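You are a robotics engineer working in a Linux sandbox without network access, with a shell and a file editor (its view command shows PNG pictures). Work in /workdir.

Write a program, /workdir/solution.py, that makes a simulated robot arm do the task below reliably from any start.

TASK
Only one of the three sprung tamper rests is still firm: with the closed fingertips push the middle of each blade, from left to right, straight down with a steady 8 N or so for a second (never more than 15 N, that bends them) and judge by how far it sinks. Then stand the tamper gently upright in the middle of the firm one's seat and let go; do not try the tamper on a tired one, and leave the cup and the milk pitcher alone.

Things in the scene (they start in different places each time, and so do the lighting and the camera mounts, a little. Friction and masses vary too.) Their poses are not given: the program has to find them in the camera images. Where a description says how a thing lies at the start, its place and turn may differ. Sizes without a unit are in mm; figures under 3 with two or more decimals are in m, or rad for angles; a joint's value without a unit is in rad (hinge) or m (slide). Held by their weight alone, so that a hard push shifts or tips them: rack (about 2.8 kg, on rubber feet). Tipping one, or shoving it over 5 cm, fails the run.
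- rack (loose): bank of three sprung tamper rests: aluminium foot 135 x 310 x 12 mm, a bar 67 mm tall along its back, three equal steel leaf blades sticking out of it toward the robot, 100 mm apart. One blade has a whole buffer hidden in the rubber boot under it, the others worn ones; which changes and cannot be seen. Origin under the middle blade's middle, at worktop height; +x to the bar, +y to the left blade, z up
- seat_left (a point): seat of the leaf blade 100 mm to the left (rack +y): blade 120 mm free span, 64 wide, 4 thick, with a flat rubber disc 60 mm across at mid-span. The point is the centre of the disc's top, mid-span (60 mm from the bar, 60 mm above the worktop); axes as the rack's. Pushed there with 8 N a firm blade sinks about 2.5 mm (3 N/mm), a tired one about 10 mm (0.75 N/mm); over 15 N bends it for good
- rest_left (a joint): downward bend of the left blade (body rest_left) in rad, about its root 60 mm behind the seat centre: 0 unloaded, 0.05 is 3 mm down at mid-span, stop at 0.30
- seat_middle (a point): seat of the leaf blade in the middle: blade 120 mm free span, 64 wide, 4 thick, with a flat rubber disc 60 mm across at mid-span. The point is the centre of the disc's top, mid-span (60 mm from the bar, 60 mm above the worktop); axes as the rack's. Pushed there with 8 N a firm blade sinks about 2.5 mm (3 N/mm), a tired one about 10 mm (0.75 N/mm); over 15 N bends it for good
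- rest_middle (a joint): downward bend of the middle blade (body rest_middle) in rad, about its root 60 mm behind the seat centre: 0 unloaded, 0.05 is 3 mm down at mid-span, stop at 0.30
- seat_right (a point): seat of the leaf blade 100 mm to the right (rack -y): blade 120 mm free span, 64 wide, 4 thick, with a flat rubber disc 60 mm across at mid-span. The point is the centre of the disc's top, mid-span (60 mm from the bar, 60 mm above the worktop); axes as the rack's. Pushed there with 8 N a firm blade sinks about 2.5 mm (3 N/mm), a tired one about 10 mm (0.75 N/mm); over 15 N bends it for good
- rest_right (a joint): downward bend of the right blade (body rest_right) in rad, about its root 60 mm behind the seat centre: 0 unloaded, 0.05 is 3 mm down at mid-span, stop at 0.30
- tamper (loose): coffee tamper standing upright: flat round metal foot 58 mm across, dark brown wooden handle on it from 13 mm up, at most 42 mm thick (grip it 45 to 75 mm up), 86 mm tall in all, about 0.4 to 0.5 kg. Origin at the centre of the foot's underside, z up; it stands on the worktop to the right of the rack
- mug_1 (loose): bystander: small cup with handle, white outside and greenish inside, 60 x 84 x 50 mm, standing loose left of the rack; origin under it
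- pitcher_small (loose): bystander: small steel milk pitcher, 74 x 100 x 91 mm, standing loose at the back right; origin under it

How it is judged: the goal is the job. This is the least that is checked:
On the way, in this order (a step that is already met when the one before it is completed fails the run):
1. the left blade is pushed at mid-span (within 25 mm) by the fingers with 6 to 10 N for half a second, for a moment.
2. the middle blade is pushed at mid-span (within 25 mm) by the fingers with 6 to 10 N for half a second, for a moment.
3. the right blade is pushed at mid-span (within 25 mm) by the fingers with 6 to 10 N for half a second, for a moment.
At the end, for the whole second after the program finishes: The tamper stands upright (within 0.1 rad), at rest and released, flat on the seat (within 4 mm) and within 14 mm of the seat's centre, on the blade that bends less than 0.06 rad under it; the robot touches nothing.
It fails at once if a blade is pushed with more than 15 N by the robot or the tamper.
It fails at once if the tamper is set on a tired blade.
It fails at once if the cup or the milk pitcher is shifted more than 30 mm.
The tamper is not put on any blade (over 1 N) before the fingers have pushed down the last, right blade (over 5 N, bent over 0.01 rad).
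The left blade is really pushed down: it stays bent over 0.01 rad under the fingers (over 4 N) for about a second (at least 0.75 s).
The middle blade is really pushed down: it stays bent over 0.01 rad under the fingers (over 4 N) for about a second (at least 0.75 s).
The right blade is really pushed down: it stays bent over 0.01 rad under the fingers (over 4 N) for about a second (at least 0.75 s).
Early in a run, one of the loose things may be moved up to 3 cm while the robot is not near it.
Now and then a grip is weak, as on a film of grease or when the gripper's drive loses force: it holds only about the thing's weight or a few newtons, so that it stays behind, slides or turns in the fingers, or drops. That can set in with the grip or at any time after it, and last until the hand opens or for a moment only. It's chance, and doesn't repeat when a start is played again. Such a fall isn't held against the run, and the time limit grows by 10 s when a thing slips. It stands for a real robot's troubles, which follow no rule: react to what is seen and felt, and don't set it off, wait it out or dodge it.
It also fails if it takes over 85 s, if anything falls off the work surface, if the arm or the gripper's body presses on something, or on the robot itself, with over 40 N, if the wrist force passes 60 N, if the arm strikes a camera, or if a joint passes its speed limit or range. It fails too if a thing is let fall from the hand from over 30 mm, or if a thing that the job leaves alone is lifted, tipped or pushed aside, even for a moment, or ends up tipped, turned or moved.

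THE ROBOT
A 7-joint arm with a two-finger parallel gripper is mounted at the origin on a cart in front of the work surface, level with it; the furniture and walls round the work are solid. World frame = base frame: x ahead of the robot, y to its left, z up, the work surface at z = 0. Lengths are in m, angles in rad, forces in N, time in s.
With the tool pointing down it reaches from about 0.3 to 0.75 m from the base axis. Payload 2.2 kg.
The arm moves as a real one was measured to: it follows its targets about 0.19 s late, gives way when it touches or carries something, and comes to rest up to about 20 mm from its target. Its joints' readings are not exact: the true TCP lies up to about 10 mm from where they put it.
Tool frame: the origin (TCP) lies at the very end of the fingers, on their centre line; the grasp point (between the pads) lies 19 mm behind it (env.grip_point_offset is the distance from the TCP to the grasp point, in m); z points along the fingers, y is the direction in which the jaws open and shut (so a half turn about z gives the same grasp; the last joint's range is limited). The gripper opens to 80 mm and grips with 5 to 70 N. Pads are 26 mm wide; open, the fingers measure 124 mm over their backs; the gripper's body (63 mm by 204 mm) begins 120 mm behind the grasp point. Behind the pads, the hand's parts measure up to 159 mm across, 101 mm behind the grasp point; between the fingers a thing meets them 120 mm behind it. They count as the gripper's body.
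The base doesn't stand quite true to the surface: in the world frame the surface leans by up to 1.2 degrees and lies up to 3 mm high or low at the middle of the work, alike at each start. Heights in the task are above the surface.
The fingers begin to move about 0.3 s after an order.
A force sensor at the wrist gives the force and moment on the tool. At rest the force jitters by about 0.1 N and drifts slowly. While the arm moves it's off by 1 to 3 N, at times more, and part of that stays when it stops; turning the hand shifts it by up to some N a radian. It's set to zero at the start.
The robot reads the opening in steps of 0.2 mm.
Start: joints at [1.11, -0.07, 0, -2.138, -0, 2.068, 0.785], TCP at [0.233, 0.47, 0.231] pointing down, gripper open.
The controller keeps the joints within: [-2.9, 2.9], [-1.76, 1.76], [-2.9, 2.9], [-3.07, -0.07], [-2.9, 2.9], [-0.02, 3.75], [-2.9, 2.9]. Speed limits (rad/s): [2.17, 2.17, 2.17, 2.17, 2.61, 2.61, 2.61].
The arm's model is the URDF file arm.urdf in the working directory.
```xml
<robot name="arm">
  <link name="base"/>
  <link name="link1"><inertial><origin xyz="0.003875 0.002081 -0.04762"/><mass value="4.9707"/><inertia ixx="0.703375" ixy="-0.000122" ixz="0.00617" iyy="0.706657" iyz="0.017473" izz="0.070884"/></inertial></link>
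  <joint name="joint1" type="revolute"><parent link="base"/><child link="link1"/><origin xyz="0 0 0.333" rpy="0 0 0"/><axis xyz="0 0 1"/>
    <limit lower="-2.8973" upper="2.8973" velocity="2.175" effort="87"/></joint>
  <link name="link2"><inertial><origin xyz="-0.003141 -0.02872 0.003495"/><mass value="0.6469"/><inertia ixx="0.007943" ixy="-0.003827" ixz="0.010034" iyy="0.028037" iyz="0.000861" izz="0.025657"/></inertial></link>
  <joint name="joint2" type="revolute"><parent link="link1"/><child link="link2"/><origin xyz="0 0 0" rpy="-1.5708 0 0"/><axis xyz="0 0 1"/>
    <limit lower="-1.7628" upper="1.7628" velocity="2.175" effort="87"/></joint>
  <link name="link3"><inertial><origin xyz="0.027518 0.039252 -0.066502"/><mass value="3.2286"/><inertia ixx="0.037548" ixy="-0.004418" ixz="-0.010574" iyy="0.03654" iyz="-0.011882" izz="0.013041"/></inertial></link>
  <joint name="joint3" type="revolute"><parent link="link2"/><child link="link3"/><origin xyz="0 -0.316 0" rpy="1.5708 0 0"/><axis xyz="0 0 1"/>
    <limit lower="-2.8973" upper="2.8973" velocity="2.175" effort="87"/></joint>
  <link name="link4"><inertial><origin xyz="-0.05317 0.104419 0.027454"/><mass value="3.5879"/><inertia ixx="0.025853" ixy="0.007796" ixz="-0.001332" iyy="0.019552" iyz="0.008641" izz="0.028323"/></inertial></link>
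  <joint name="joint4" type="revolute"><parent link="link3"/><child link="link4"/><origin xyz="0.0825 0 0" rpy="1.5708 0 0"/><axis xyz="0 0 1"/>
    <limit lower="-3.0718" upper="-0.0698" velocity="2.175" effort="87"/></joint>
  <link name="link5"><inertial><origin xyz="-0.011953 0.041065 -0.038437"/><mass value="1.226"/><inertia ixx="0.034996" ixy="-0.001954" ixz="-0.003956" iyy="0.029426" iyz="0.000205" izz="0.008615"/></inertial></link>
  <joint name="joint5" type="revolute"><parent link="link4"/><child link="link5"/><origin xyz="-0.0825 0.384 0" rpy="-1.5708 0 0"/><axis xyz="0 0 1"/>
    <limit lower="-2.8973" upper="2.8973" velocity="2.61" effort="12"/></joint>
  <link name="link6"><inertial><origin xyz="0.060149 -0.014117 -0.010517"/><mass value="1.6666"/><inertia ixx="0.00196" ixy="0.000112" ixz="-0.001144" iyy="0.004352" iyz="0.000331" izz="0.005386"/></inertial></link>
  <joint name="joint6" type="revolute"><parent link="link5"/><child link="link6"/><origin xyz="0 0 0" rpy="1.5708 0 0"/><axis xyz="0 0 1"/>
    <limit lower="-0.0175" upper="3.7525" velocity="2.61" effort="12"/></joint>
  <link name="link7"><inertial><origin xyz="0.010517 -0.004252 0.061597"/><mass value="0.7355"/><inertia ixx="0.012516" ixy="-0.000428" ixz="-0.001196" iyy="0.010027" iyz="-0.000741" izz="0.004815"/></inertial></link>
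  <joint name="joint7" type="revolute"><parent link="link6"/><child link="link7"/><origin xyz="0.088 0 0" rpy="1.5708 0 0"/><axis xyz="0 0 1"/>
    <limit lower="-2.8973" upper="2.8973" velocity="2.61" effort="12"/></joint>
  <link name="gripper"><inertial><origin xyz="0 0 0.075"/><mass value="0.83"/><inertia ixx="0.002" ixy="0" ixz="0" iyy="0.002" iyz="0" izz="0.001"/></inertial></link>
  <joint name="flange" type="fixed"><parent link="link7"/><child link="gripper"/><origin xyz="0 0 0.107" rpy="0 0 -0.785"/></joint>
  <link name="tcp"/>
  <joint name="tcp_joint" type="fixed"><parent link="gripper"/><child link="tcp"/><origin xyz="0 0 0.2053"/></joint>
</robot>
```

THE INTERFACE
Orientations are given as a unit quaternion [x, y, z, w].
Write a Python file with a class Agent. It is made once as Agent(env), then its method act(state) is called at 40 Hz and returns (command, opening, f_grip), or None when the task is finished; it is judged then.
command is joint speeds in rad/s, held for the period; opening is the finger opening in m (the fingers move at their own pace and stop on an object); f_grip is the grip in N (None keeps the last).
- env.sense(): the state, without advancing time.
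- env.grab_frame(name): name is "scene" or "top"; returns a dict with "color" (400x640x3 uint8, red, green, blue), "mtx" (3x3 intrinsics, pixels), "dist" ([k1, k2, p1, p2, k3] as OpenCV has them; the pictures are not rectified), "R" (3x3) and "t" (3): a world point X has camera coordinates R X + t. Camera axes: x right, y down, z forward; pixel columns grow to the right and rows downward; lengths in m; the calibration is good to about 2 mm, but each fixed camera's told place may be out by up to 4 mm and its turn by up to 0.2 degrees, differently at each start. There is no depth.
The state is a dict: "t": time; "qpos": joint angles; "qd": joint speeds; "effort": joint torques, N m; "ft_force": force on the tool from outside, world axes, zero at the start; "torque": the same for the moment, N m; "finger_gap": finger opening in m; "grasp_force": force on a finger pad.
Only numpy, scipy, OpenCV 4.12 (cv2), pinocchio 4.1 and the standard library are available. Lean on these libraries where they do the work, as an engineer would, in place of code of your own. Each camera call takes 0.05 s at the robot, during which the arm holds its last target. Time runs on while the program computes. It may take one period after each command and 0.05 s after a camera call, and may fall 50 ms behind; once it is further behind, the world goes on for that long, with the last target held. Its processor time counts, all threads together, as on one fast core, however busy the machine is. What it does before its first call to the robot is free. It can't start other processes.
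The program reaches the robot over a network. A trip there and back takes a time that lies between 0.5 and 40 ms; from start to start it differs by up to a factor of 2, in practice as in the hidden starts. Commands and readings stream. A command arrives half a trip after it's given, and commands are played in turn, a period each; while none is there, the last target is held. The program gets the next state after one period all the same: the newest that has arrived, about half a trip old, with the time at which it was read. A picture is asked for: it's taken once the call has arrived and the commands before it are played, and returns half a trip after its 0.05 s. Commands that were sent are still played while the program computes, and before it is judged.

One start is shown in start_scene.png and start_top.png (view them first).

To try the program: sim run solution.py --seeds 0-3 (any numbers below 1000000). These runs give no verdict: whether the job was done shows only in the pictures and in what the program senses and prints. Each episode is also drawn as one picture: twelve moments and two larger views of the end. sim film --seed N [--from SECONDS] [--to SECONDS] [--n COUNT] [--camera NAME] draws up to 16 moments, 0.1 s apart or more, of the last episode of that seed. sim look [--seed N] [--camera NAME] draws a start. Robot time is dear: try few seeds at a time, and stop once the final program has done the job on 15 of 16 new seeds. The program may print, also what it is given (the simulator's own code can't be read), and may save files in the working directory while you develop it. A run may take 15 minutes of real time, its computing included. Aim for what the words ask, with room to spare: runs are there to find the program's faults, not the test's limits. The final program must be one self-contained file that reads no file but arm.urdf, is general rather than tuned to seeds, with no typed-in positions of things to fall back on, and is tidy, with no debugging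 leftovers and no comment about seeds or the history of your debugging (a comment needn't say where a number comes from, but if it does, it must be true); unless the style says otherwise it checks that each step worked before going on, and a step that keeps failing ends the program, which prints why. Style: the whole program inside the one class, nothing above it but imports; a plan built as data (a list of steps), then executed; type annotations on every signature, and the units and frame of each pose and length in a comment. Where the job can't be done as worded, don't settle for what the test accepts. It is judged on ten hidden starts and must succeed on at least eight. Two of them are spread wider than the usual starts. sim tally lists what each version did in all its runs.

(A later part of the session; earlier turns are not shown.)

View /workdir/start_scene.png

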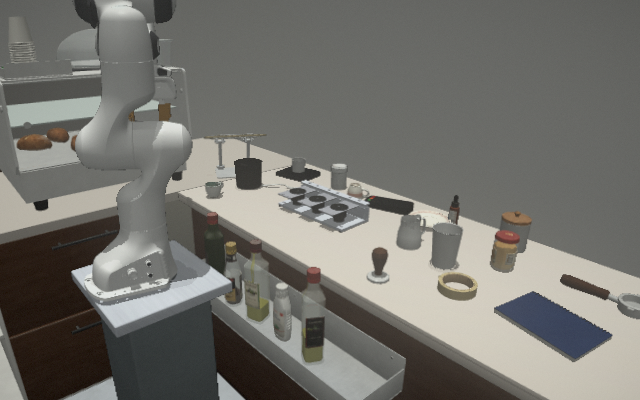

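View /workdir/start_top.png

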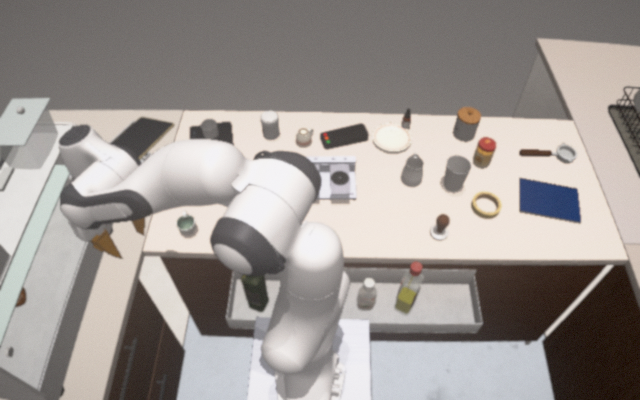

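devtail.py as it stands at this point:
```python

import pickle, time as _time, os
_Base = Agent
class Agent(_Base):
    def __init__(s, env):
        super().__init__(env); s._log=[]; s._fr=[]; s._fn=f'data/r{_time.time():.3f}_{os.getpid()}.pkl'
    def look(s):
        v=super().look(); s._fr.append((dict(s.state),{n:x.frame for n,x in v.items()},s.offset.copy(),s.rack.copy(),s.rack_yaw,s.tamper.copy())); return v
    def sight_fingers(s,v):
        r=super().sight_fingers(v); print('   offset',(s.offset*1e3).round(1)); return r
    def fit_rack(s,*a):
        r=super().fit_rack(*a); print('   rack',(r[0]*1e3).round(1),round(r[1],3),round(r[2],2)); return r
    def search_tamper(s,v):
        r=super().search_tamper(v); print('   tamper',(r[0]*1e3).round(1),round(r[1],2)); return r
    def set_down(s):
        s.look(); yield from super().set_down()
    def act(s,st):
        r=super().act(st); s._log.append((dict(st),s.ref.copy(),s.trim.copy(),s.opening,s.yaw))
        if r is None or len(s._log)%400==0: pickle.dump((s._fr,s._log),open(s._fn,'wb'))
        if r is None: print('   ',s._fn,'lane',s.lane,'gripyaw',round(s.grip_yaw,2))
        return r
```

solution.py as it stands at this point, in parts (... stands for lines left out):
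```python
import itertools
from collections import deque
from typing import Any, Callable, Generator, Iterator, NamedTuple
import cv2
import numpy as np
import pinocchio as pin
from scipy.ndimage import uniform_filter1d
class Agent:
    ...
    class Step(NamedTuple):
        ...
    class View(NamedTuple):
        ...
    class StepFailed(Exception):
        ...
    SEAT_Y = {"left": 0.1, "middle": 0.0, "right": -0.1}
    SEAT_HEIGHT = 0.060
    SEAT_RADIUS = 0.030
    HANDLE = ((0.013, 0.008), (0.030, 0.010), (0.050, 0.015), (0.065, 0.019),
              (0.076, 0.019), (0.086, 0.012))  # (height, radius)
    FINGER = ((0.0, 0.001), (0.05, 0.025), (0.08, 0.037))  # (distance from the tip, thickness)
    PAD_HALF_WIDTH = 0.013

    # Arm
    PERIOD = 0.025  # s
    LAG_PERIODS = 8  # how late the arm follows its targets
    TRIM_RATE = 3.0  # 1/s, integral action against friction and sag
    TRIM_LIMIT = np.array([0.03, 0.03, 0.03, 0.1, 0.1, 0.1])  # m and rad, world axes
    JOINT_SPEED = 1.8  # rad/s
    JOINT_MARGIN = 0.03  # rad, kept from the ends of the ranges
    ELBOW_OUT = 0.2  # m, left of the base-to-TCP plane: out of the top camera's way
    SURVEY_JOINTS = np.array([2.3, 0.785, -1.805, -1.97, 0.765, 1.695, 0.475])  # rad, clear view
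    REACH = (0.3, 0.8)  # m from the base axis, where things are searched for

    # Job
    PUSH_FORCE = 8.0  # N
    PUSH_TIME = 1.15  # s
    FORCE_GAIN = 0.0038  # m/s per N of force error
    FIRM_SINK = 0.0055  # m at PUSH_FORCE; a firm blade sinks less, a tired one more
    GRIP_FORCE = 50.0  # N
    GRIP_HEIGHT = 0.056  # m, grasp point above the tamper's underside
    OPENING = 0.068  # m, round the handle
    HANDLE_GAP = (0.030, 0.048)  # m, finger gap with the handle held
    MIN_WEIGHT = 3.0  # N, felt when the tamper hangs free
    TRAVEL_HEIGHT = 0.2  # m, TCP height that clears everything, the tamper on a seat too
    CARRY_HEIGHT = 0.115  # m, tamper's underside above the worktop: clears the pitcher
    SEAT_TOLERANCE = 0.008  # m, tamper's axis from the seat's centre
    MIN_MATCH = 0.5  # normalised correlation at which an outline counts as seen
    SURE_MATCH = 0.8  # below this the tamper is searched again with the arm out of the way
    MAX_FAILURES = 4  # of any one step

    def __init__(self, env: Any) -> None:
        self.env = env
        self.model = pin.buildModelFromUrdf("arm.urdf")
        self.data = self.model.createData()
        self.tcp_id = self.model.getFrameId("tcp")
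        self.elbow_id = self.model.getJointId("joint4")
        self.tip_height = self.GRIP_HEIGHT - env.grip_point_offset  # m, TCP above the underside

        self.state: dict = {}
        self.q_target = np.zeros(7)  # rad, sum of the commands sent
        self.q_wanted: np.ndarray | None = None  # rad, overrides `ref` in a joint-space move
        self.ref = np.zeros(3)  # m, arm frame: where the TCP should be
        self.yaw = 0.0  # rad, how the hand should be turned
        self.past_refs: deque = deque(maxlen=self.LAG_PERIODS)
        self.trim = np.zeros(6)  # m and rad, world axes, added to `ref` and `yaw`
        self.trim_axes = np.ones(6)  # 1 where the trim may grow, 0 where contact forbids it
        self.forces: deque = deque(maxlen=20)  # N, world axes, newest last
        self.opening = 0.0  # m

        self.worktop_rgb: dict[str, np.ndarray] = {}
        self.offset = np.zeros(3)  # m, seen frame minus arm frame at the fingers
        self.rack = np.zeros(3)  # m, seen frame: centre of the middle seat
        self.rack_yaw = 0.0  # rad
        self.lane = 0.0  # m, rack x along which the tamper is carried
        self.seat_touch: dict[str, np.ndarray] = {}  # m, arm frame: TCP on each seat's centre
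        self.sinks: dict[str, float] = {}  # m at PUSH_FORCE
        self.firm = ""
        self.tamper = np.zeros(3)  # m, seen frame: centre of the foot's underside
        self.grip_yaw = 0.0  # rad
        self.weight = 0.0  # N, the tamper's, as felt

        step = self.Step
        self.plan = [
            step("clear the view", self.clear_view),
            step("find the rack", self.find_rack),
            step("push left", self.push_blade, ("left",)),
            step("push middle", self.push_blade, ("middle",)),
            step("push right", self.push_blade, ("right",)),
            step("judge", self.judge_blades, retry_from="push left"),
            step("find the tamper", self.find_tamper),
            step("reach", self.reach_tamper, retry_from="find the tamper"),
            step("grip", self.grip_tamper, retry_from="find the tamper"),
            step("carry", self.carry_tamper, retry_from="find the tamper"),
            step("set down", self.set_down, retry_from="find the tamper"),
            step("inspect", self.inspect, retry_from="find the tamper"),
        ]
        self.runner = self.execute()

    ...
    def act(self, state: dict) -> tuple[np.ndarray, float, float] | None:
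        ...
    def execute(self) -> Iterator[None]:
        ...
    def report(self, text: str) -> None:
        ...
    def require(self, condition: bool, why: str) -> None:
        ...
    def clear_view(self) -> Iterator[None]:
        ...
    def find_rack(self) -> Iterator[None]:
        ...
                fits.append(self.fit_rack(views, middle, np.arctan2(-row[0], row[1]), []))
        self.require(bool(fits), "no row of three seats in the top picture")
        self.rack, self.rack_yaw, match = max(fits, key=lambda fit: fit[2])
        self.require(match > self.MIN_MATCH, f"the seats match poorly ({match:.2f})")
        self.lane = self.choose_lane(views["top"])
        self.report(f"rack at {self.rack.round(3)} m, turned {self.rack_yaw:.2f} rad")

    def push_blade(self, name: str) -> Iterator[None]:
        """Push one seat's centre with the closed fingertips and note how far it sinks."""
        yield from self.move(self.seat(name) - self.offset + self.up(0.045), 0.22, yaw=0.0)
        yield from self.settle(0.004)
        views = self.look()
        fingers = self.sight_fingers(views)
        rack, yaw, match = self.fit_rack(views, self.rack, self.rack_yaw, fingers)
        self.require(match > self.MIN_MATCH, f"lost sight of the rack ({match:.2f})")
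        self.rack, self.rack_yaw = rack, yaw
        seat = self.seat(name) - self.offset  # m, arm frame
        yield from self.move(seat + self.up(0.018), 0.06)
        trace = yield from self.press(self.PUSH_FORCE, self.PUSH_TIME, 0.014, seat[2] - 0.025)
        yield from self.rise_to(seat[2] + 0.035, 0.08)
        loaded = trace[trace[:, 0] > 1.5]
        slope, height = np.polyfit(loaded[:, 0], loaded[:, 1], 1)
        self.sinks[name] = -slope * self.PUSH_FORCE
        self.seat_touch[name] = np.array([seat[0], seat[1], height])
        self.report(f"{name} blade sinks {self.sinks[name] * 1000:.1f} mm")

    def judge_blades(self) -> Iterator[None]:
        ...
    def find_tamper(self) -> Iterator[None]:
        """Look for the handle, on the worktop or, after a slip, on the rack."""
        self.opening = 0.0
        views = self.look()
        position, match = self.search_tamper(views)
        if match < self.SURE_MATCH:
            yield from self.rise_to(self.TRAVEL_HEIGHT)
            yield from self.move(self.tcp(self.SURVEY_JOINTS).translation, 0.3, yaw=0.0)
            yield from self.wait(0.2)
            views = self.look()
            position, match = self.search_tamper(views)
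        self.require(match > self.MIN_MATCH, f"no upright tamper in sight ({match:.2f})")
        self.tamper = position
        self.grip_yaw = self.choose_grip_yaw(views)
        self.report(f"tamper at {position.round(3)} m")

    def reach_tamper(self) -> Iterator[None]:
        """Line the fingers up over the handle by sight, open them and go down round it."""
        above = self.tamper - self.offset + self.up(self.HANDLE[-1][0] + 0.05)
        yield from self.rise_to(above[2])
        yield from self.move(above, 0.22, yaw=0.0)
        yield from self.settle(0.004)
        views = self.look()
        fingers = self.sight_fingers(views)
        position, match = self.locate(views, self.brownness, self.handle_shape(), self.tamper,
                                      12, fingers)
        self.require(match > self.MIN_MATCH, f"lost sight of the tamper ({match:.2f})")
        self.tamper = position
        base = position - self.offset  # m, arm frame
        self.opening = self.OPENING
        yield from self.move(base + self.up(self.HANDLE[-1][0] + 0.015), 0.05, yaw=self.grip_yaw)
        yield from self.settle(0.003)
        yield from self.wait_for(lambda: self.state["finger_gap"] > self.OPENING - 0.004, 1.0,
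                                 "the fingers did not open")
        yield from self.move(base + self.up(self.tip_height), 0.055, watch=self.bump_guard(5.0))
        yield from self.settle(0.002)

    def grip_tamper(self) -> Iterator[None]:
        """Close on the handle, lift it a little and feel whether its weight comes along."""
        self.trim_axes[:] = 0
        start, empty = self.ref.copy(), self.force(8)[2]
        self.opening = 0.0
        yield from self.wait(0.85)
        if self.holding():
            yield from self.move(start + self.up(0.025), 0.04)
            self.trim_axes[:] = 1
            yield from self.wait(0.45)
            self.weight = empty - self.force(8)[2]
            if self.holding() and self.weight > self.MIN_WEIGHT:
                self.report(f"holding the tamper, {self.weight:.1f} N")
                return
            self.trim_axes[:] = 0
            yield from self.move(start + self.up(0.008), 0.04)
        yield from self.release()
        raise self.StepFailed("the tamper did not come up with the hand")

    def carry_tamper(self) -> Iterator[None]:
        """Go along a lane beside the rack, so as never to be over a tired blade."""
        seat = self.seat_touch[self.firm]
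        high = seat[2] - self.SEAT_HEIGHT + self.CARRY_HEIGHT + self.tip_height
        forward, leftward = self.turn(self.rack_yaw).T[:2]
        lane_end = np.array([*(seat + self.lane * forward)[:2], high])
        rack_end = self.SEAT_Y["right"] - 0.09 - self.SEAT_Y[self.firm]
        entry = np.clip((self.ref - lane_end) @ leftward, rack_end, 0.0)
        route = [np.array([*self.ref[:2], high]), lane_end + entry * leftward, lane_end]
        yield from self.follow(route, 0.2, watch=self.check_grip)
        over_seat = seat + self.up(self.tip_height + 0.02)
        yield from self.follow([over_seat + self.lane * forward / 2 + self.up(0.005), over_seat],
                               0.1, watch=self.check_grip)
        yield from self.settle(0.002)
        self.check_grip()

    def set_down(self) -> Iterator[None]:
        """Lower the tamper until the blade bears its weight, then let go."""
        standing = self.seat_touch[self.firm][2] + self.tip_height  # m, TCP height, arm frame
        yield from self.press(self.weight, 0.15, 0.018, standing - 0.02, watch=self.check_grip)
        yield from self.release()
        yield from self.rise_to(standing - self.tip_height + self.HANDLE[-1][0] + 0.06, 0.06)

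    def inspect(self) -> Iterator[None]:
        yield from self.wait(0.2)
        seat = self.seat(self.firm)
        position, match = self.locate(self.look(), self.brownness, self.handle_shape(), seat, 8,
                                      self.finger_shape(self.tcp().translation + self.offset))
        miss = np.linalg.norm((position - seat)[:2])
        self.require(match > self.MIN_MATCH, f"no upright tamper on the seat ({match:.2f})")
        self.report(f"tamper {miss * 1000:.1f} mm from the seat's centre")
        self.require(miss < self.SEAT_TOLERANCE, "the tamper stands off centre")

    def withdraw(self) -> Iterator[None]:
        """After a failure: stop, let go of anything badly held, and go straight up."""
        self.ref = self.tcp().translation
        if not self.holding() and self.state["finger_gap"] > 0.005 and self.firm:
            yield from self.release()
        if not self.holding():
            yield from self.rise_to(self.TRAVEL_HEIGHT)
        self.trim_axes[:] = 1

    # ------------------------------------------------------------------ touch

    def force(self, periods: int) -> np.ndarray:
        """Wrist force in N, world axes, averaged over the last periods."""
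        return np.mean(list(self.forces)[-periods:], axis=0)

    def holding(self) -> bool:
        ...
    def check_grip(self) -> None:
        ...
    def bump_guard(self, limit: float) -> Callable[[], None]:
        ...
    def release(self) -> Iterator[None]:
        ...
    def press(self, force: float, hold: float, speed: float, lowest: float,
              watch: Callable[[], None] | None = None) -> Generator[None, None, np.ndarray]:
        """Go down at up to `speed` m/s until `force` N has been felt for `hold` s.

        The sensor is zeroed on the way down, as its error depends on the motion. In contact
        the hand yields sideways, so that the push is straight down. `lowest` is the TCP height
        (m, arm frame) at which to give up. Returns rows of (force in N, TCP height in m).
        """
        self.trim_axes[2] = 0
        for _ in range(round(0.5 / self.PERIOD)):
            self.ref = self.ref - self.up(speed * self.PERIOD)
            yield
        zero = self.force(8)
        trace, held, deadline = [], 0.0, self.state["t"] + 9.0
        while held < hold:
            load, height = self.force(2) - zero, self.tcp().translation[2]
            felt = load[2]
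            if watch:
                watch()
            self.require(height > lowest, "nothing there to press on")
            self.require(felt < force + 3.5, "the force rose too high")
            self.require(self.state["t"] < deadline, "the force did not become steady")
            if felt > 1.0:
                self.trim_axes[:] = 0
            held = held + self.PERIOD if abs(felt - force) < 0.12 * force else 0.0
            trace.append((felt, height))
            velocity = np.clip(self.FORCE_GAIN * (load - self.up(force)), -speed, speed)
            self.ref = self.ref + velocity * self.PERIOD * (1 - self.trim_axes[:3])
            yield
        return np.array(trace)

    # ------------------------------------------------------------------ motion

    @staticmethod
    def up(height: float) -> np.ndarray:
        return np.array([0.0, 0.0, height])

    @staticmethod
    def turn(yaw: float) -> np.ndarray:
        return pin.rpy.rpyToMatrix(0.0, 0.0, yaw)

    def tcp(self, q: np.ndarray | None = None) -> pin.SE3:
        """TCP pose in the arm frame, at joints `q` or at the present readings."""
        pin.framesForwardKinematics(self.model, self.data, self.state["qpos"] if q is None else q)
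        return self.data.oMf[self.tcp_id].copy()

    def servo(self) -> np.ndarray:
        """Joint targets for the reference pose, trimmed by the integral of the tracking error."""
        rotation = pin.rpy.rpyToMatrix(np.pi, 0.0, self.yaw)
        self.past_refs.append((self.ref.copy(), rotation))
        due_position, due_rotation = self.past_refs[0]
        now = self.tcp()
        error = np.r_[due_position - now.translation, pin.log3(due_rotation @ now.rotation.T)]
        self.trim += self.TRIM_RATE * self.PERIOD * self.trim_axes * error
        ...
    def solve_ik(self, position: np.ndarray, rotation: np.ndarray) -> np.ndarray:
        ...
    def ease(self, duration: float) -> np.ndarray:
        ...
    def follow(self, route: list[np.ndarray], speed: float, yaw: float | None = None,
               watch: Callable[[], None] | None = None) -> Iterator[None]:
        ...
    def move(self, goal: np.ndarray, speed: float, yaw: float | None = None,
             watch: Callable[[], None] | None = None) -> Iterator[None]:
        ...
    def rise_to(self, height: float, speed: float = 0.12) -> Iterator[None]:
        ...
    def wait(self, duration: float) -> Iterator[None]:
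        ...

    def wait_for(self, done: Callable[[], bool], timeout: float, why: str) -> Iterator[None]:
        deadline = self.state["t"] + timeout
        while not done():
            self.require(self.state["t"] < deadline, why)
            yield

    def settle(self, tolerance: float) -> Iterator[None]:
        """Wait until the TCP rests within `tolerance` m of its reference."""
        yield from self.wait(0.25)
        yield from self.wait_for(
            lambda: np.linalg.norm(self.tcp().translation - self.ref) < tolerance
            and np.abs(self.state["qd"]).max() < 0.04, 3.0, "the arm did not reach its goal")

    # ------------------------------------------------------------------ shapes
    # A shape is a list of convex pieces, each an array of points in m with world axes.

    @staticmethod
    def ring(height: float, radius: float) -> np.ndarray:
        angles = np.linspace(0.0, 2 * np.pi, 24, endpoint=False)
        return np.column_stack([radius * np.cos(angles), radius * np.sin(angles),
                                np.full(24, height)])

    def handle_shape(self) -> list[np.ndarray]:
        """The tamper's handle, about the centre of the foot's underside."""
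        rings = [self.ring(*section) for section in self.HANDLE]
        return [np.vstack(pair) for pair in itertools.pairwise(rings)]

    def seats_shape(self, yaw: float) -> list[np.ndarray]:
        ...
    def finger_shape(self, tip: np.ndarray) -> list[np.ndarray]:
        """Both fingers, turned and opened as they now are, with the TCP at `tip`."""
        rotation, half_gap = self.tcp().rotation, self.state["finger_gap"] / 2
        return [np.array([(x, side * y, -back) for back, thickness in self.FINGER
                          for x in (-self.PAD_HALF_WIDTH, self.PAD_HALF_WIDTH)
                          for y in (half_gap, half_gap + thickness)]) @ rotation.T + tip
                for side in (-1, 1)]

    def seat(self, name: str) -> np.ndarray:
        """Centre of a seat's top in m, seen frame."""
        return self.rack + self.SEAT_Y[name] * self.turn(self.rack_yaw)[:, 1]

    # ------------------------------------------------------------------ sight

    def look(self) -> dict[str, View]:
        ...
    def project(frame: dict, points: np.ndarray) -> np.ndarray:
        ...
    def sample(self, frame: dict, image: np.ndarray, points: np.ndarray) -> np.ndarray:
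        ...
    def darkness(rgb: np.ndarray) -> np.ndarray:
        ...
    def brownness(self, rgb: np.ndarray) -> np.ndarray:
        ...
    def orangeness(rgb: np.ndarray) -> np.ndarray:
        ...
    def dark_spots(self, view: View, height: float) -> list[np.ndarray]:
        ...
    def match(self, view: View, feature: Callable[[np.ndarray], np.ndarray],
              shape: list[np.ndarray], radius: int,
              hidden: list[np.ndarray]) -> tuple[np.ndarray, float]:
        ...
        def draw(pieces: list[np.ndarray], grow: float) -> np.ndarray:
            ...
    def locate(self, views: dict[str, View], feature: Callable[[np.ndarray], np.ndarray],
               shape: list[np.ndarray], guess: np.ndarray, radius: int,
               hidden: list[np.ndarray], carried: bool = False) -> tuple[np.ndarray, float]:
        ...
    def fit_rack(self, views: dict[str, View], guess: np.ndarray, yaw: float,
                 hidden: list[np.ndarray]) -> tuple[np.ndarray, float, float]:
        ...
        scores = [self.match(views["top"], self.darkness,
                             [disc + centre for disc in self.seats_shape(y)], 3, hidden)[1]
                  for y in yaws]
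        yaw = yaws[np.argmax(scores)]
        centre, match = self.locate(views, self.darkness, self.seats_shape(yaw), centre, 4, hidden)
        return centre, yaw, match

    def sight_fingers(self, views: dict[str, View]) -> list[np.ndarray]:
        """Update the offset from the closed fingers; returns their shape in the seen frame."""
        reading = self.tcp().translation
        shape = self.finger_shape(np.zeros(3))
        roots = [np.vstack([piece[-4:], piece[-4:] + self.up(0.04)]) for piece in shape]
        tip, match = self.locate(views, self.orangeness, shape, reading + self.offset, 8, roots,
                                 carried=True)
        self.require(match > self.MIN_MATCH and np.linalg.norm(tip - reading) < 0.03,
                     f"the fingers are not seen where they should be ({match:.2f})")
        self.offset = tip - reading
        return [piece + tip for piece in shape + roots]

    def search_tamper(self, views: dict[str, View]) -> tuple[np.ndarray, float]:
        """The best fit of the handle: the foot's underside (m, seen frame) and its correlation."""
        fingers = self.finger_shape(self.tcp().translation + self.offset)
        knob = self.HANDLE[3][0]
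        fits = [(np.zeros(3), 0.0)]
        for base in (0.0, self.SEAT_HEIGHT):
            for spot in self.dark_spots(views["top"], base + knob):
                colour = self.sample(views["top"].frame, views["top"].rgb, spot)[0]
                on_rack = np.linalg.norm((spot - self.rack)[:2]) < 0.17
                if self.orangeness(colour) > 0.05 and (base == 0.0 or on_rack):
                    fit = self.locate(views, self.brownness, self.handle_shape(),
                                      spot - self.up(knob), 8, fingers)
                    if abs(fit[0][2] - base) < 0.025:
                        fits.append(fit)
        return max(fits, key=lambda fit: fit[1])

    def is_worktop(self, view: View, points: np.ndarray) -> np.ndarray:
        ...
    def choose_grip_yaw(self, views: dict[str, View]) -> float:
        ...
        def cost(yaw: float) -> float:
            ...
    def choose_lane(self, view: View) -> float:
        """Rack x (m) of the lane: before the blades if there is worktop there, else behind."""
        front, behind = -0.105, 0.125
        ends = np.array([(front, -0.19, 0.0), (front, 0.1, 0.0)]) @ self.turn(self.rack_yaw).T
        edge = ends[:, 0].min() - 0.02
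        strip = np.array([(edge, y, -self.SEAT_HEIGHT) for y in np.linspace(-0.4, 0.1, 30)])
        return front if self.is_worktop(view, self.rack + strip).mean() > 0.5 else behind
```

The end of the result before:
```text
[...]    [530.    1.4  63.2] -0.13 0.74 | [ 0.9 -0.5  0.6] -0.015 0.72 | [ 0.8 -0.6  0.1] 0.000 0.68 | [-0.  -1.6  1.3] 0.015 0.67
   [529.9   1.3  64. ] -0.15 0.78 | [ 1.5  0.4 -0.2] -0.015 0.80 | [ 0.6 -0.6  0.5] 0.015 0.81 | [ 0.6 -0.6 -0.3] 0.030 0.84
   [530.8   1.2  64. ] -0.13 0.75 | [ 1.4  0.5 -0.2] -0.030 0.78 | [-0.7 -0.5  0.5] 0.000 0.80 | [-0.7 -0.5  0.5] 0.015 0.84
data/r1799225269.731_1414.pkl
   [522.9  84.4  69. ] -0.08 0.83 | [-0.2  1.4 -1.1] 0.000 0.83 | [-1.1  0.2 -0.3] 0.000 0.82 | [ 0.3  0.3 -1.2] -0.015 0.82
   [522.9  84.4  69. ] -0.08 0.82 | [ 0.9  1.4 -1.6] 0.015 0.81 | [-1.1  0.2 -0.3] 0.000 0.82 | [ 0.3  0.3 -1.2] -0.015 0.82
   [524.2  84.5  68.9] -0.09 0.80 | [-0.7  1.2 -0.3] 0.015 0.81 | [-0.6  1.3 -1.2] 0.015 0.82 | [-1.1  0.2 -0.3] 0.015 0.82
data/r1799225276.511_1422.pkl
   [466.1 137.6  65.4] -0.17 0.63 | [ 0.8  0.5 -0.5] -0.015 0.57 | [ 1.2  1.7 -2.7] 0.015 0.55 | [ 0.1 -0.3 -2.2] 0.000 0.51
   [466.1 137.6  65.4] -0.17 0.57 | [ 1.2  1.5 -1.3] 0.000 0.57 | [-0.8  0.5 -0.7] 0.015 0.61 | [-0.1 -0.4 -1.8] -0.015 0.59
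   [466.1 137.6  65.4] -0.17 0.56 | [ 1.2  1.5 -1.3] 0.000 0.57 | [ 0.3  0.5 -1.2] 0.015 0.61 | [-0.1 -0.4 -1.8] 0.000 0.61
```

```bash
cd /workdir; python3 - <<'E'
s=open('solution.py').read()
def rep(a,b):
    global s
    assert s.count(a)==1,(s.count(a),a)
    s=s.replace(a,b)
def between(a,b,new):
    global s
    i=s.index(a); j=s.index(b,i); s=s[:i]+new+s[j:]
between('''    @staticmethod
    def darkness''','''    @staticmethod
    def orangeness''','''    @staticmethod
    def darkness(rgb: np.ndarray) -> np.ndarray:
        """High on the discs and the handle; logarithmic, to keep their contrast in shadow."""
        return np.clip(np.log(0.7 / (rgb.mean(axis=-1) + 0.1)), 0.0, 1.2)

    @staticmethod
    def brownness(rgb: np.ndarray) -> np.ndarray:
        """1 on the handle, 0 on anything light, grey or black."""
        dark = np.clip((0.6 - rgb.mean(axis=-1)) / 0.3, 0.0, 1.0)
        return dark * np.clip((rgb[..., 0] - rgb[..., 2] - 0.005) / 0.035, 0.0, 1.0)

''')
between("    def push_blade","        seat = self.seat(name) - self.offset  #",'''    def sight_hand(self) -> Iterator[None]:
        """Measure the offset over the rack's middle, where both cameras see the fingers."""
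        yield from self.move(self.rack - self.offset + self.up(0.08), 0.2, yaw=0.0)
        yield from self.settle(0.008)
        self.require(self.update_offset(self.look()), "the fingers are not to be seen")

    def push_blade(self, name: str) -> Iterator[None]:
        """Push one seat's centre with the closed fingertips and note how far it sinks."""
        yield from self.move(self.seat(name) - self.offset + self.up(0.045), 0.15, yaw=0.0)
        yield from self.settle(0.004)
        views = self.look()
        self.update_offset(views)
        rack, yaw, match = self.fit_rack(views, self.rack, self.rack_yaw, self.hand_cover())
        if match > self.MIN_MATCH:  # else the arm hides it, and the last sighting stands
            self.rack, self.rack_yaw = rack, yaw
''')
rep('''            step("push left"''','''            step("sight the hand", self.sight_hand),
            step("push left"''')
rep('''step("set down", self.set_down, retry_from="find the tamper")''','''step("set down", self.set_down, retry_from="inspect")''')
rep("MIN_MATCH = 0.5 ","MIN_MATCH = 0.45 ")
rep("SURE_MATCH = 0.8  # below this the tamper is searched again with the arm out of the way","SURE_MATCH = 0.75  # the same, for an outline that is seen clearly")
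rep('''            yield from self.rise_to(self.TRAVEL_HEIGHT)
            yield from self.move(self.tcp(self.SURVEY_JOINTS).translation, 0.3, yaw=0.0)
            yield from self.wait(0.2)
''','''            yield from self.step_aside()
''')
rep('''        fingers = self.sight_fingers(views)
        position, match = self.locate(views, self.brownness, self.handle_shape(), self.tamper,
                                      12, fingers)
''','''        self.update_offset(views)
        position, match = self.locate_tamper(views, self.tamper, 12)
''')
between("    def carry_tamper","    def set_down",'''    def carry_tamper(self) -> Iterator[None]:
        """Go along a lane beside the rack, so as never to be over a tired blade."""
        seat = self.seat_touch[self.firm]
        route = []
        if np.linalg.norm((self.ref - seat)[:2]) > self.SEAT_RADIUS:
            high = seat[2] - self.SEAT_HEIGHT + self.CARRY_HEIGHT + self.tip_height
            forward, leftward = self.turn(self.rack_yaw).T[:2]
            lane_end = np.array([*(seat + self.lane * forward)[:2], high])
            lane_start = self.LANE_START - self.SEAT_Y[self.firm]  # m along rack y, from the seat
            entry = np.clip((self.ref - lane_end) @ leftward, lane_start, 0.0)
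            route = [np.array([*self.ref[:2], high]), lane_end + entry * leftward, lane_end]
        route.append(seat + self.up(self.tip_height + self.SLIDE_ROOM))
        yield from self.follow(route, 0.17, watch=self.check_grip)
        yield from self.settle(0.004)
        self.check_grip()

''')
rep("self.press(self.weight, 0.15, 0.018,","self.press(self.weight, 0.15, 0.02,")
between("    def inspect","    def withdraw",'''    def inspect(self) -> Iterator[None]:
        """See that the tamper stands upright in the middle of the firm seat."""
        yield from self.wait(0.2)
        seat = self.seat(self.firm)
        position, match = self.locate_tamper(self.look(), seat, 8)
        if match < self.SURE_MATCH:
            yield from self.step_aside()
            position, match = self.locate_tamper(self.look(), seat, 8)
        self.require(match > self.MIN_MATCH, f"no upright tamper on the seat ({match:.2f})")
        miss = np.linalg.norm((position - seat)[:2])
        self.report(f"tamper {miss * 1000:.1f} mm from the seat's centre")
        self.require(miss < self.SEAT_TOLERANCE, "the tamper stands off centre")

    def step_aside(self) -> Iterator[None]:
        """Take the arm out of both cameras' view of the worktop."""
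        yield from self.rise_to(self.TRAVEL_HEIGHT)
        yield from self.move(self.tcp(self.SURVEY_JOINTS).translation, 0.25, yaw=0.0)
        yield from self.wait(0.2)

''')
between("    def withdraw","    # ------------------------------------------------------------------ touch",'''    def withdraw(self) -> Iterator[None]:
        """After a failure: stop, and unless the tamper is held, let go and go straight up."""
        self.ref = self.tcp().translation
        self.past_refs.clear()
        if not self.holding():
            self.opening = self.OPENING if self.firm else 0.0
            yield from self.wait(0.7)
            yield from self.rise_to(self.TRAVEL_HEIGHT, 0.08)
        self.trim_axes[:] = 1

''')
rep('''            if self.holding() and self.weight > self.MIN_WEIGHT:''','''            tight = self.state["grasp_force"] > self.GRIP_FORCE / 2
            if self.holding() and tight and self.weight > self.MIN_WEIGHT:''')
rep('''            yield from self.move(start + self.up(0.008), 0.04)
        yield from self.release()
        raise self.StepFailed("the tamper did not come up with the hand")''','''            yield from self.move(start - self.up(0.008), 0.03)
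            yield from self.wait(0.2)
        yield from self.release()
        raise self.StepFailed("the grip is weak, or the tamper did not come up with the hand")''')
rep('''            velocity = np.clip(self.FORCE_GAIN * (load - self.up(force)), -speed, speed)
''','''            coming = self.STIFFNESS * (self.past_refs[0][0] - self.ref)  # N, sent but not yet felt
            velocity = np.clip(self.FORCE_GAIN * (load + coming - self.up(force)), -speed, speed)
''')
rep("FORCE_GAIN = 0.0038","FORCE_GAIN = 0.005")
rep('''    TRIM_RATE =''','''    STIFFNESS = 700.0  # N/m, roughly how the TCP gives way
    TRIM_RATE =''')
rep("0.014, seat[2]","0.015, seat[2]")
rep('''    SEAT_TOLERANCE''','''    LANE_START = -0.19  # m, rack y at which the carrying lane begins
    SLIDE_ROOM = 0.045  # m under the tamper over the seat, should it have slid in the fingers
    SEAT_TOLERANCE''')
rep("(front, -0.19, 0.0), (front, 0.1, 0.0)]) @ self.turn(self.rack_yaw).T\n        edge = ends[:, 0].min() - 0.02","(front, y, 0.0) for y in (self.LANE_START, self.SEAT_Y[\"left\"])])\n        edge = (ends @ self.turn(self.rack_yaw).T)[:, 0].min() - 0.02")
between("    def settle","    # ------------------------------------------------------------------ shapes",'''    def settle(self, tolerance: float) -> Iterator[None]:
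        """Wait until the TCP rests within `tolerance` m of its reference (twice that in height).

        Friction makes the last millimetre slow, so the tolerance widens as the wait goes on.
        """
        yield from self.wait(0.25)
        start = self.state["t"]

        def arrived() -> bool:
            slack = 1.0 + (self.state["t"] - start) / 2.0
            error = np.linalg.norm((self.tcp().translation - self.ref) * (1.0, 1.0, 0.5))
            return error < tolerance * slack and np.abs(self.state["qd"]).max() < 0.04 * slack

        yield from self.wait_for(arrived, 3.0, "the arm did not reach its goal")

''')
rep('''    def seat(self''','''    def finger_roots(self, tip: np.ndarray) -> list[np.ndarray]:
        """Where the fingers go on into the hand, above their modelled part."""
        return [np.vstack([piece[-4:], piece[-4:] + self.up(0.04)])
                for piece in self.finger_shape(tip)]

    def hand_cover(self) -> list[np.ndarray]:
        """The fingers and their roots as they now are, in the seen frame."""
        tip = self.tcp().translation + self.offset
        return self.finger_shape(tip) + self.finger_roots(tip)

    def seat(self''')
between("    def sight_fingers","    def search_tamper",'''    def update_offset(self, views: dict[str, View]) -> bool:
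        """Measure the offset at the closed fingers, if they are seen clearly; says if they are."""
        reading, origin = self.tcp().translation, np.zeros(3)
        tip, match = self.locate(views, self.orangeness, self.finger_shape(origin),
                                 reading + self.offset, 8, self.finger_roots(origin), carried=True)
        seen = match > self.SURE_MATCH and np.linalg.norm(tip - reading) < 0.03
        if seen:
            self.offset = tip - reading
        return seen

    def locate_tamper(self, views: dict[str, View], guess: np.ndarray,
                      radius: int) -> tuple[np.ndarray, float]:
        """The foot's underside (m, seen frame), from the handle's outline near a guess."""
        return self.locate(views, self.brownness, self.handle_shape(), guess, radius,
                           self.hand_cover())

''')
rep('''        fingers = self.finger_shape(self.tcp().translation + self.offset)
''','')
rep('''self.locate(views, self.brownness, self.handle_shape(),
                                      spot - self.up(knob), 8, fingers)''','''self.locate_tamper(views, spot - self.up(knob), 8)''')
open('solution.py','w').write(s)
s=open('devtail.py').read()
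s=s.replace("sight_fingers","update_offset").replace("(s.offset*1e3).round(1))","(s.offset*1e3).round(1),r,round(s._m,2))").replace("    def set_down(s):\n        s.look(); yield from super().set_down()\n","    def locate(s,*a,**k):\n        r=super().locate(*a,**k); s._m=r[1]; return r\n")
open('devtail.py','w').write(s)
E
cat > inject.py <<'E'

_Dev = Agent
class Agent(_Dev):
    """forces the fingers open for a moment, DELAY s after the first lift starts"""
    def act(s,st):
        r=super().act(st)
        if r is None: return r
        if not hasattr(s,'_t0') and s.holding():
            s._t0=st['t']; s._d=DELAYS[int(s.rack[0]*1e4)%len(DELAYS)]; print('   inject after',s._d,'at',round(s._t0+s._d,1))
        if hasattr(s,'_t0') and 0<st['t']-s._t0-s._d<.3: return r[0],0.046,r[2]
        return r
E
cat solution.py devtail.py > dev.py; sim run dev.py --seeds 8-11 ; for d in 3.0 ; do (cat dev.py; echo "DELAYS=[3.0,4.2]"; cat inject.py) > devdrop.py; done; sim run devdrop.py --seeds 12-14 | grep -v "^       \(rack\|offset\)"
```

```text
seed 8: ran (62.5 s, 0.76 s of it while the program computed)
  peaks (forces smoothed over 0.04 s; joint_speed as a share of its limit): {'wrist_N': 8.77, 'joint_speed': 0.83}
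  printed:
       rack [554.3 118.   66.2] 0.16 0.8
    [  2.2 s] rack at [0.554 0.118 0.066] m, turned 0.16 rad
       offset [0.2 5.2 0.4] True 0.97
       offset [-3.8  2.  -0.8] True 0.94
       rack [553.6 118.7  65.6] 0.16 0.81
    [ 11.7 s] left blade sinks 9.1 mm
       offset [-1.   3.9  0.3] True 0.93
       rack [554.3 117.3  66.1] 0.16 0.84
    [ 18.1 s] middle blade sinks 3.0 mm
       offset [1.1 4.8 0.5] True 0.94
       rack [554.4 117.2  64.8] 0.175 0.69
    [ 25.5 s] right blade sinks 10.5 mm
    [ 25.5 s] the middle blade is the firm one
       tamper [ 463.6 -426.8   -2.4] 0.95
    [ 25.5 s] tamper at [ 0.464 -0.427 -0.002] m
       offset [3.8 3.4 0.4] True 0.97
    [ 37.4 s] 'grip' failed: the grip is weak, or the tamper did not come up with the hand
       tamper [ 462.5 -421.2   -2.3] 0.95
    [ 40.4 s] tamper at [ 0.463 -0.421 -0.002] m
       offset [3.9 2.9 1.6] True 0.91
    [ 47.3 s] holding the tamper, 3.9 N
    [ 61.1 s] tamper 0.6 mm from the seat's centre
    [ 61.1 s] done: the tamper stands on the middle rest
        data/r1799225507.404_1566.pkl lane -0.105 gripyaw 0.6
seed 9: ran (50.29 s, 0.67 s of it while the program computed)
  peaks (forces smoothed over 0.04 s; joint_speed as a share of its limit): {'wrist_N': 9.91, 'joint_speed': 0.83}
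  printed:
       rack [530.2 -45.7  71.5] 0.153 0.85
    [  2.2 s] rack at [ 0.53  -0.046  0.071] m, turned 0.15 rad
       offset [-2.2  6.6  6.6] True 0.96
       offset [-5.5  2.7  8.4] True 0.96
       rack [530.8 -45.1  70. ] 0.168 0.84
    [ 13.1 s] left blade sinks 2.8 mm
       offset [-2.6  6.2  6.5] True 0.97
       rack [529.  -45.6  70.4] 0.153 0.84
    [ 20.3 s] middle blade sinks 11.3 mm
       offset [-0.4  7.4  4.8] True 0.95
       rack [529.5 -45.   69.7] 0.138 0.84
    [ 28.1 s] right blade sinks 12.6 mm
    [ 28.1 s] the left blade is the firm one
       tamper [ 428.  -230.7    4.3] 0.94
    [ 28.1 s] tamper at [ 0.428 -0.231  0.004] m
       offset [0.6 5.9 5.1] True 0.97
    [ 36.2 s] holding the tamper, 4.3 N
    [ 48.8 s] tamper 1.2 mm from the seat's centre
    [ 48.8 s] done: the tamper stands on the left rest
        data/r1799225507.372_1565.pkl lane -0.105 gripyaw -1.0
seed 10: ran (50.74 s, 0.64 s of it while the program computed)
  peaks (forces smoothed over 0.04 s; joint_speed as a share of its limit): {'wrist_N': 9.71, 'joint_speed': 0.83}
  printed:
       rack [627.1 -37.3  64.8] -0.22 0.83
    [  2.2 s] rack at [ 0.627 -0.037  0.065] m, turned -0.22 rad
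       offset [1.1 6.1 2.5] True 0.97
       offset [1.5 7.2 0.2] True 0.97
       rack [628.9 -36.9  64.1] -0.235 0.83
    [ 13.8 s] left blade sinks 9.5 mm
       offset [ 2.3  7.  -0.1] True 0.95
       rack [626.8 -38.5  65.8] -0.22 0.83
    [ 21.5 s] middle blade sinks 3.2 mm
       offset [2.9 6.7 0.4] True 0.95
       rack [627.3 -37.9  65. ] -0.205 0.86
    [ 29.3 s] right blade sinks 10.7 mm
    [ 29.3 s] the middle blade is the firm one
       tamper [ 5.335e+02 -2.642e+02  2.000e-01] 0.89
    [ 29.3 s] tamper at [ 0.533 -0.264  0.   ] m
       offset [2.9 4.6 1.4] True 0.96
    [ 37.2 s] holding the tamper, 4.7 N
    [ 49.3 s] tamper 1.4 mm from the seat's centre
    [ 49.3 s] done: the tamper stands on the middle rest
        data/r1799225507.347_1568.pkl lane -0.105 gripyaw 0.0
seed 11: ran (50.88 s, 0.72 s of it while the program computed)
  peaks (forces smoothed over 0.04 s; joint_speed as a share of its limit): {'wrist_N': 9.42, 'joint_speed': 0.83}
  printed:
       rack [471.2 103.5  64.1] -0.288 0.71
    [  2.2 s] rack at [0.471 0.103 0.064] m, turned -0.29 rad
       offset [-5.8  4.9 -3.7] True 0.97
       offset [-9.4  3.6 -3.5] True 0.97
       rack [471.3 104.4  63.3] -0.288 0.7
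    [ 12.4 s] left blade sinks 10.4 mm
       offset [-6.   4.7 -3.6] True 0.97
       rack [472.  104.2  63.6] -0.288 0.7
    [ 20.0 s] middle blade sinks 11.3 mm
       offset [-4.8  4.7 -3.5] True 0.97
       rack [472.8 104.2  63.1] -0.288 0.71
    [ 27.8 s] right blade sinks 3.1 mm
    [ 27.8 s] the right blade is the firm one
       tamper [ 481.7 -394.5   -4.5] 0.91
    [ 27.8 s] tamper at [ 0.482 -0.395 -0.004] m
       offset [-0.3  3.8 -4.6] True 0.97
    [ 37.1 s] holding the tamper, 4.8 N
    [ 49.5 s] tamper 2.1 mm from the seat's centre
    [ 49.5 s] done: the tamper stands on the right rest
        data/r1799225507.336_1572.pkl lane 0.125 gripyaw 0.0
seed 8 drawn, picture: /workdir/pics/film_15_8.png
seed 9 drawn, picture: /workdir/pics/film_15_9.png
seed 10 drawn, picture: /workdir/pics/film_15_10.png
seed 11 drawn, picture: /workdir/pics/film_15_11.png
4 run
seed 12: ran (50.23 s, 0.92 s of it while the program computed)
  peaks (forces smoothed over 0.04 s; joint_speed as a share of its limit): {'wrist_N': 10.35, 'joint_speed': 0.83}
  printed:
    [  2.2 s] rack at [0.444 0.17  0.064] m, turned -0.19 rad
    [ 12.3 s] left blade sinks 3.0 mm
    [ 19.7 s] middle blade sinks 10.6 mm
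    [ 27.3 s] right blade sinks 11.1 mm
    [ 27.3 s] the left blade is the firm one
       tamper [ 440.5 -433.3   -5.5] 0.91
    [ 27.3 s] tamper at [ 0.441 -0.433 -0.005] m
       inject after 4.2 at 39.5
    [ 37.0 s] holding the tamper, 4.0 N
    [ 39.9 s] 'carry' failed: the tamper slipped out of the fingers
       tamper [671.3 -85.1  20.4] 0.33
       tamper [540.7 534.7 -18.7] 0.0
    [ 44.4 s] 'find the tamper' failed: no upright tamper in sight (0.00)
       tamper [0. 0. 0.] 0.0
       tamper [0. 0. 0.] 0.0
    [ 45.8 s] 'find the tamper' failed: no upright tamper in sight (0.00)
       tamper [0. 0. 0.] 0.0
       tamper [0. 0. 0.] 0.0
    [ 47.2 s] 'find the tamper' failed: no upright tamper in sight (0.00)
       tamper [585.1 591.2 -24. ] 0.0
       tamper [541.5 560.9  -3.5] 0.0
    [ 48.7 s] 'find the tamper' failed: no upright tamper in sight (0.00)
    [ 48.7 s] giving up, as 'find the tamper' keeps failing: no upright tamper in sight (0.00)
        data/r1799225682.100_1643.pkl lane 0.125 gripyaw 0.0
seed 13: ran (49.44 s, 0.62 s of it while the program computed)
  peaks (forces smoothed over 0.04 s; joint_speed as a share of its limit): {'wrist_N': 9.24, 'joint_speed': 0.83}
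  printed:
    [  2.2 s] rack at [ 0.556 -0.051  0.067] m, turned -0.15 rad
    [ 13.1 s] left blade sinks 2.9 mm
    [ 20.4 s] middle blade sinks 10.8 mm
    [ 27.9 s] right blade sinks 10.7 mm
    [ 27.9 s] the left blade is the firm one
       tamper [ 515.8 -473.2   -2. ] 0.9
    [ 27.9 s] tamper at [ 0.516 -0.473 -0.002] m
       inject after 4.2 at 38.9
    [ 36.3 s] holding the tamper, 4.3 N
    [ 39.3 s] 'carry' failed: the tamper slipped out of the fingers
       tamper [ 584.9 -221.3    4.3] 0.0
       tamper [0. 0. 0.] 0.0
    [ 43.7 s] 'find the tamper' failed: no upright tamper in sight (0.00)
       tamper [0. 0. 0.] 0.0
       tamper [0. 0. 0.] 0.0
    [ 45.2 s] 'find the tamper' failed: no upright tamper in sight (0.00)
       tamper [0. 0. 0.] 0.0
       tamper [0. 0. 0.] 0.0
    [ 46.6 s] 'find the tamper' failed: no upright tamper in sight (0.00)
       tamper [0. 0. 0.] 0.0
       tamper [0. 0. 0.] 0.0
    [ 48.0 s] 'find the tamper' failed: no upright tamper in sight (0.00)
    [ 48.0 s] giving up, as 'find the tamper' keeps failing: no upright tamper in sight (0.00)
        data/r1799225681.927_1648.pkl lane -0.105 gripyaw -0.2
seed 14: ran (47.79 s, 0.62 s of it while the program computed)
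  peaks (forces smoothed over 0.04 s; joint_speed as a share of its limit): {'wrist_N': 10.08, 'joint_speed': 0.83}
  printed:
    [  2.2 s] rack at [0.519 0.076 0.065] m, turned 0.21 rad
    [ 12.0 s] left blade sinks 8.7 mm
    [ 19.8 s] middle blade sinks 2.9 mm
    [ 27.0 s] right blade sinks 9.7 mm
    [ 27.0 s] the middle blade is the firm one
       tamper [ 612.2 -248.6   -1.8] 0.92
    [ 27.0 s] tamper at [ 0.612 -0.249 -0.002] m
       inject after 3.0 at 37.1
    [ 35.7 s] holding the tamper, 4.2 N
    [ 37.5 s] 'carry' failed: the tamper slipped out of the fingers
       tamper [ 689.2 -196.6   -7.3] 0.2
       tamper [478.  508.5  21.5] 0.1
    [ 42.0 s] 'find the tamper' failed: no upright tamper in sight (0.10)
       tamper [0. 0. 0.] 0.0
       tamper [0. 0. 0.] 0.0
    [ 43.4 s] 'find the tamper' failed: no upright tamper in sight (0.00)
       tamper [0. 0. 0.] 0.0
       tamper [0. 0. 0.] 0.0
    [ 44.9 s] 'find the tamper' failed: no upright tamper in sight (0.00)
       tamper [0. 0. 0.] 0.0
       tamper [0. 0. 0.] 0.0
    [ 46.3 s] 'find the tamper' failed: no upright tamper in sight (0.00)
    [ 46.3 s] giving up, as 'find the tamper' keeps failing: no upright tamper in sight (0.00)
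        data/r1799225681.866_1646.pkl lane -0.105 gripyaw 1.2
seed 12 drawn, picture: /workdir/pics/film_18_12.png
seed 13 drawn, picture: /workdir/pics/film_18_13.png
seed 14 drawn, picture: /workdir/pics/film_18_14.png
3 run
```

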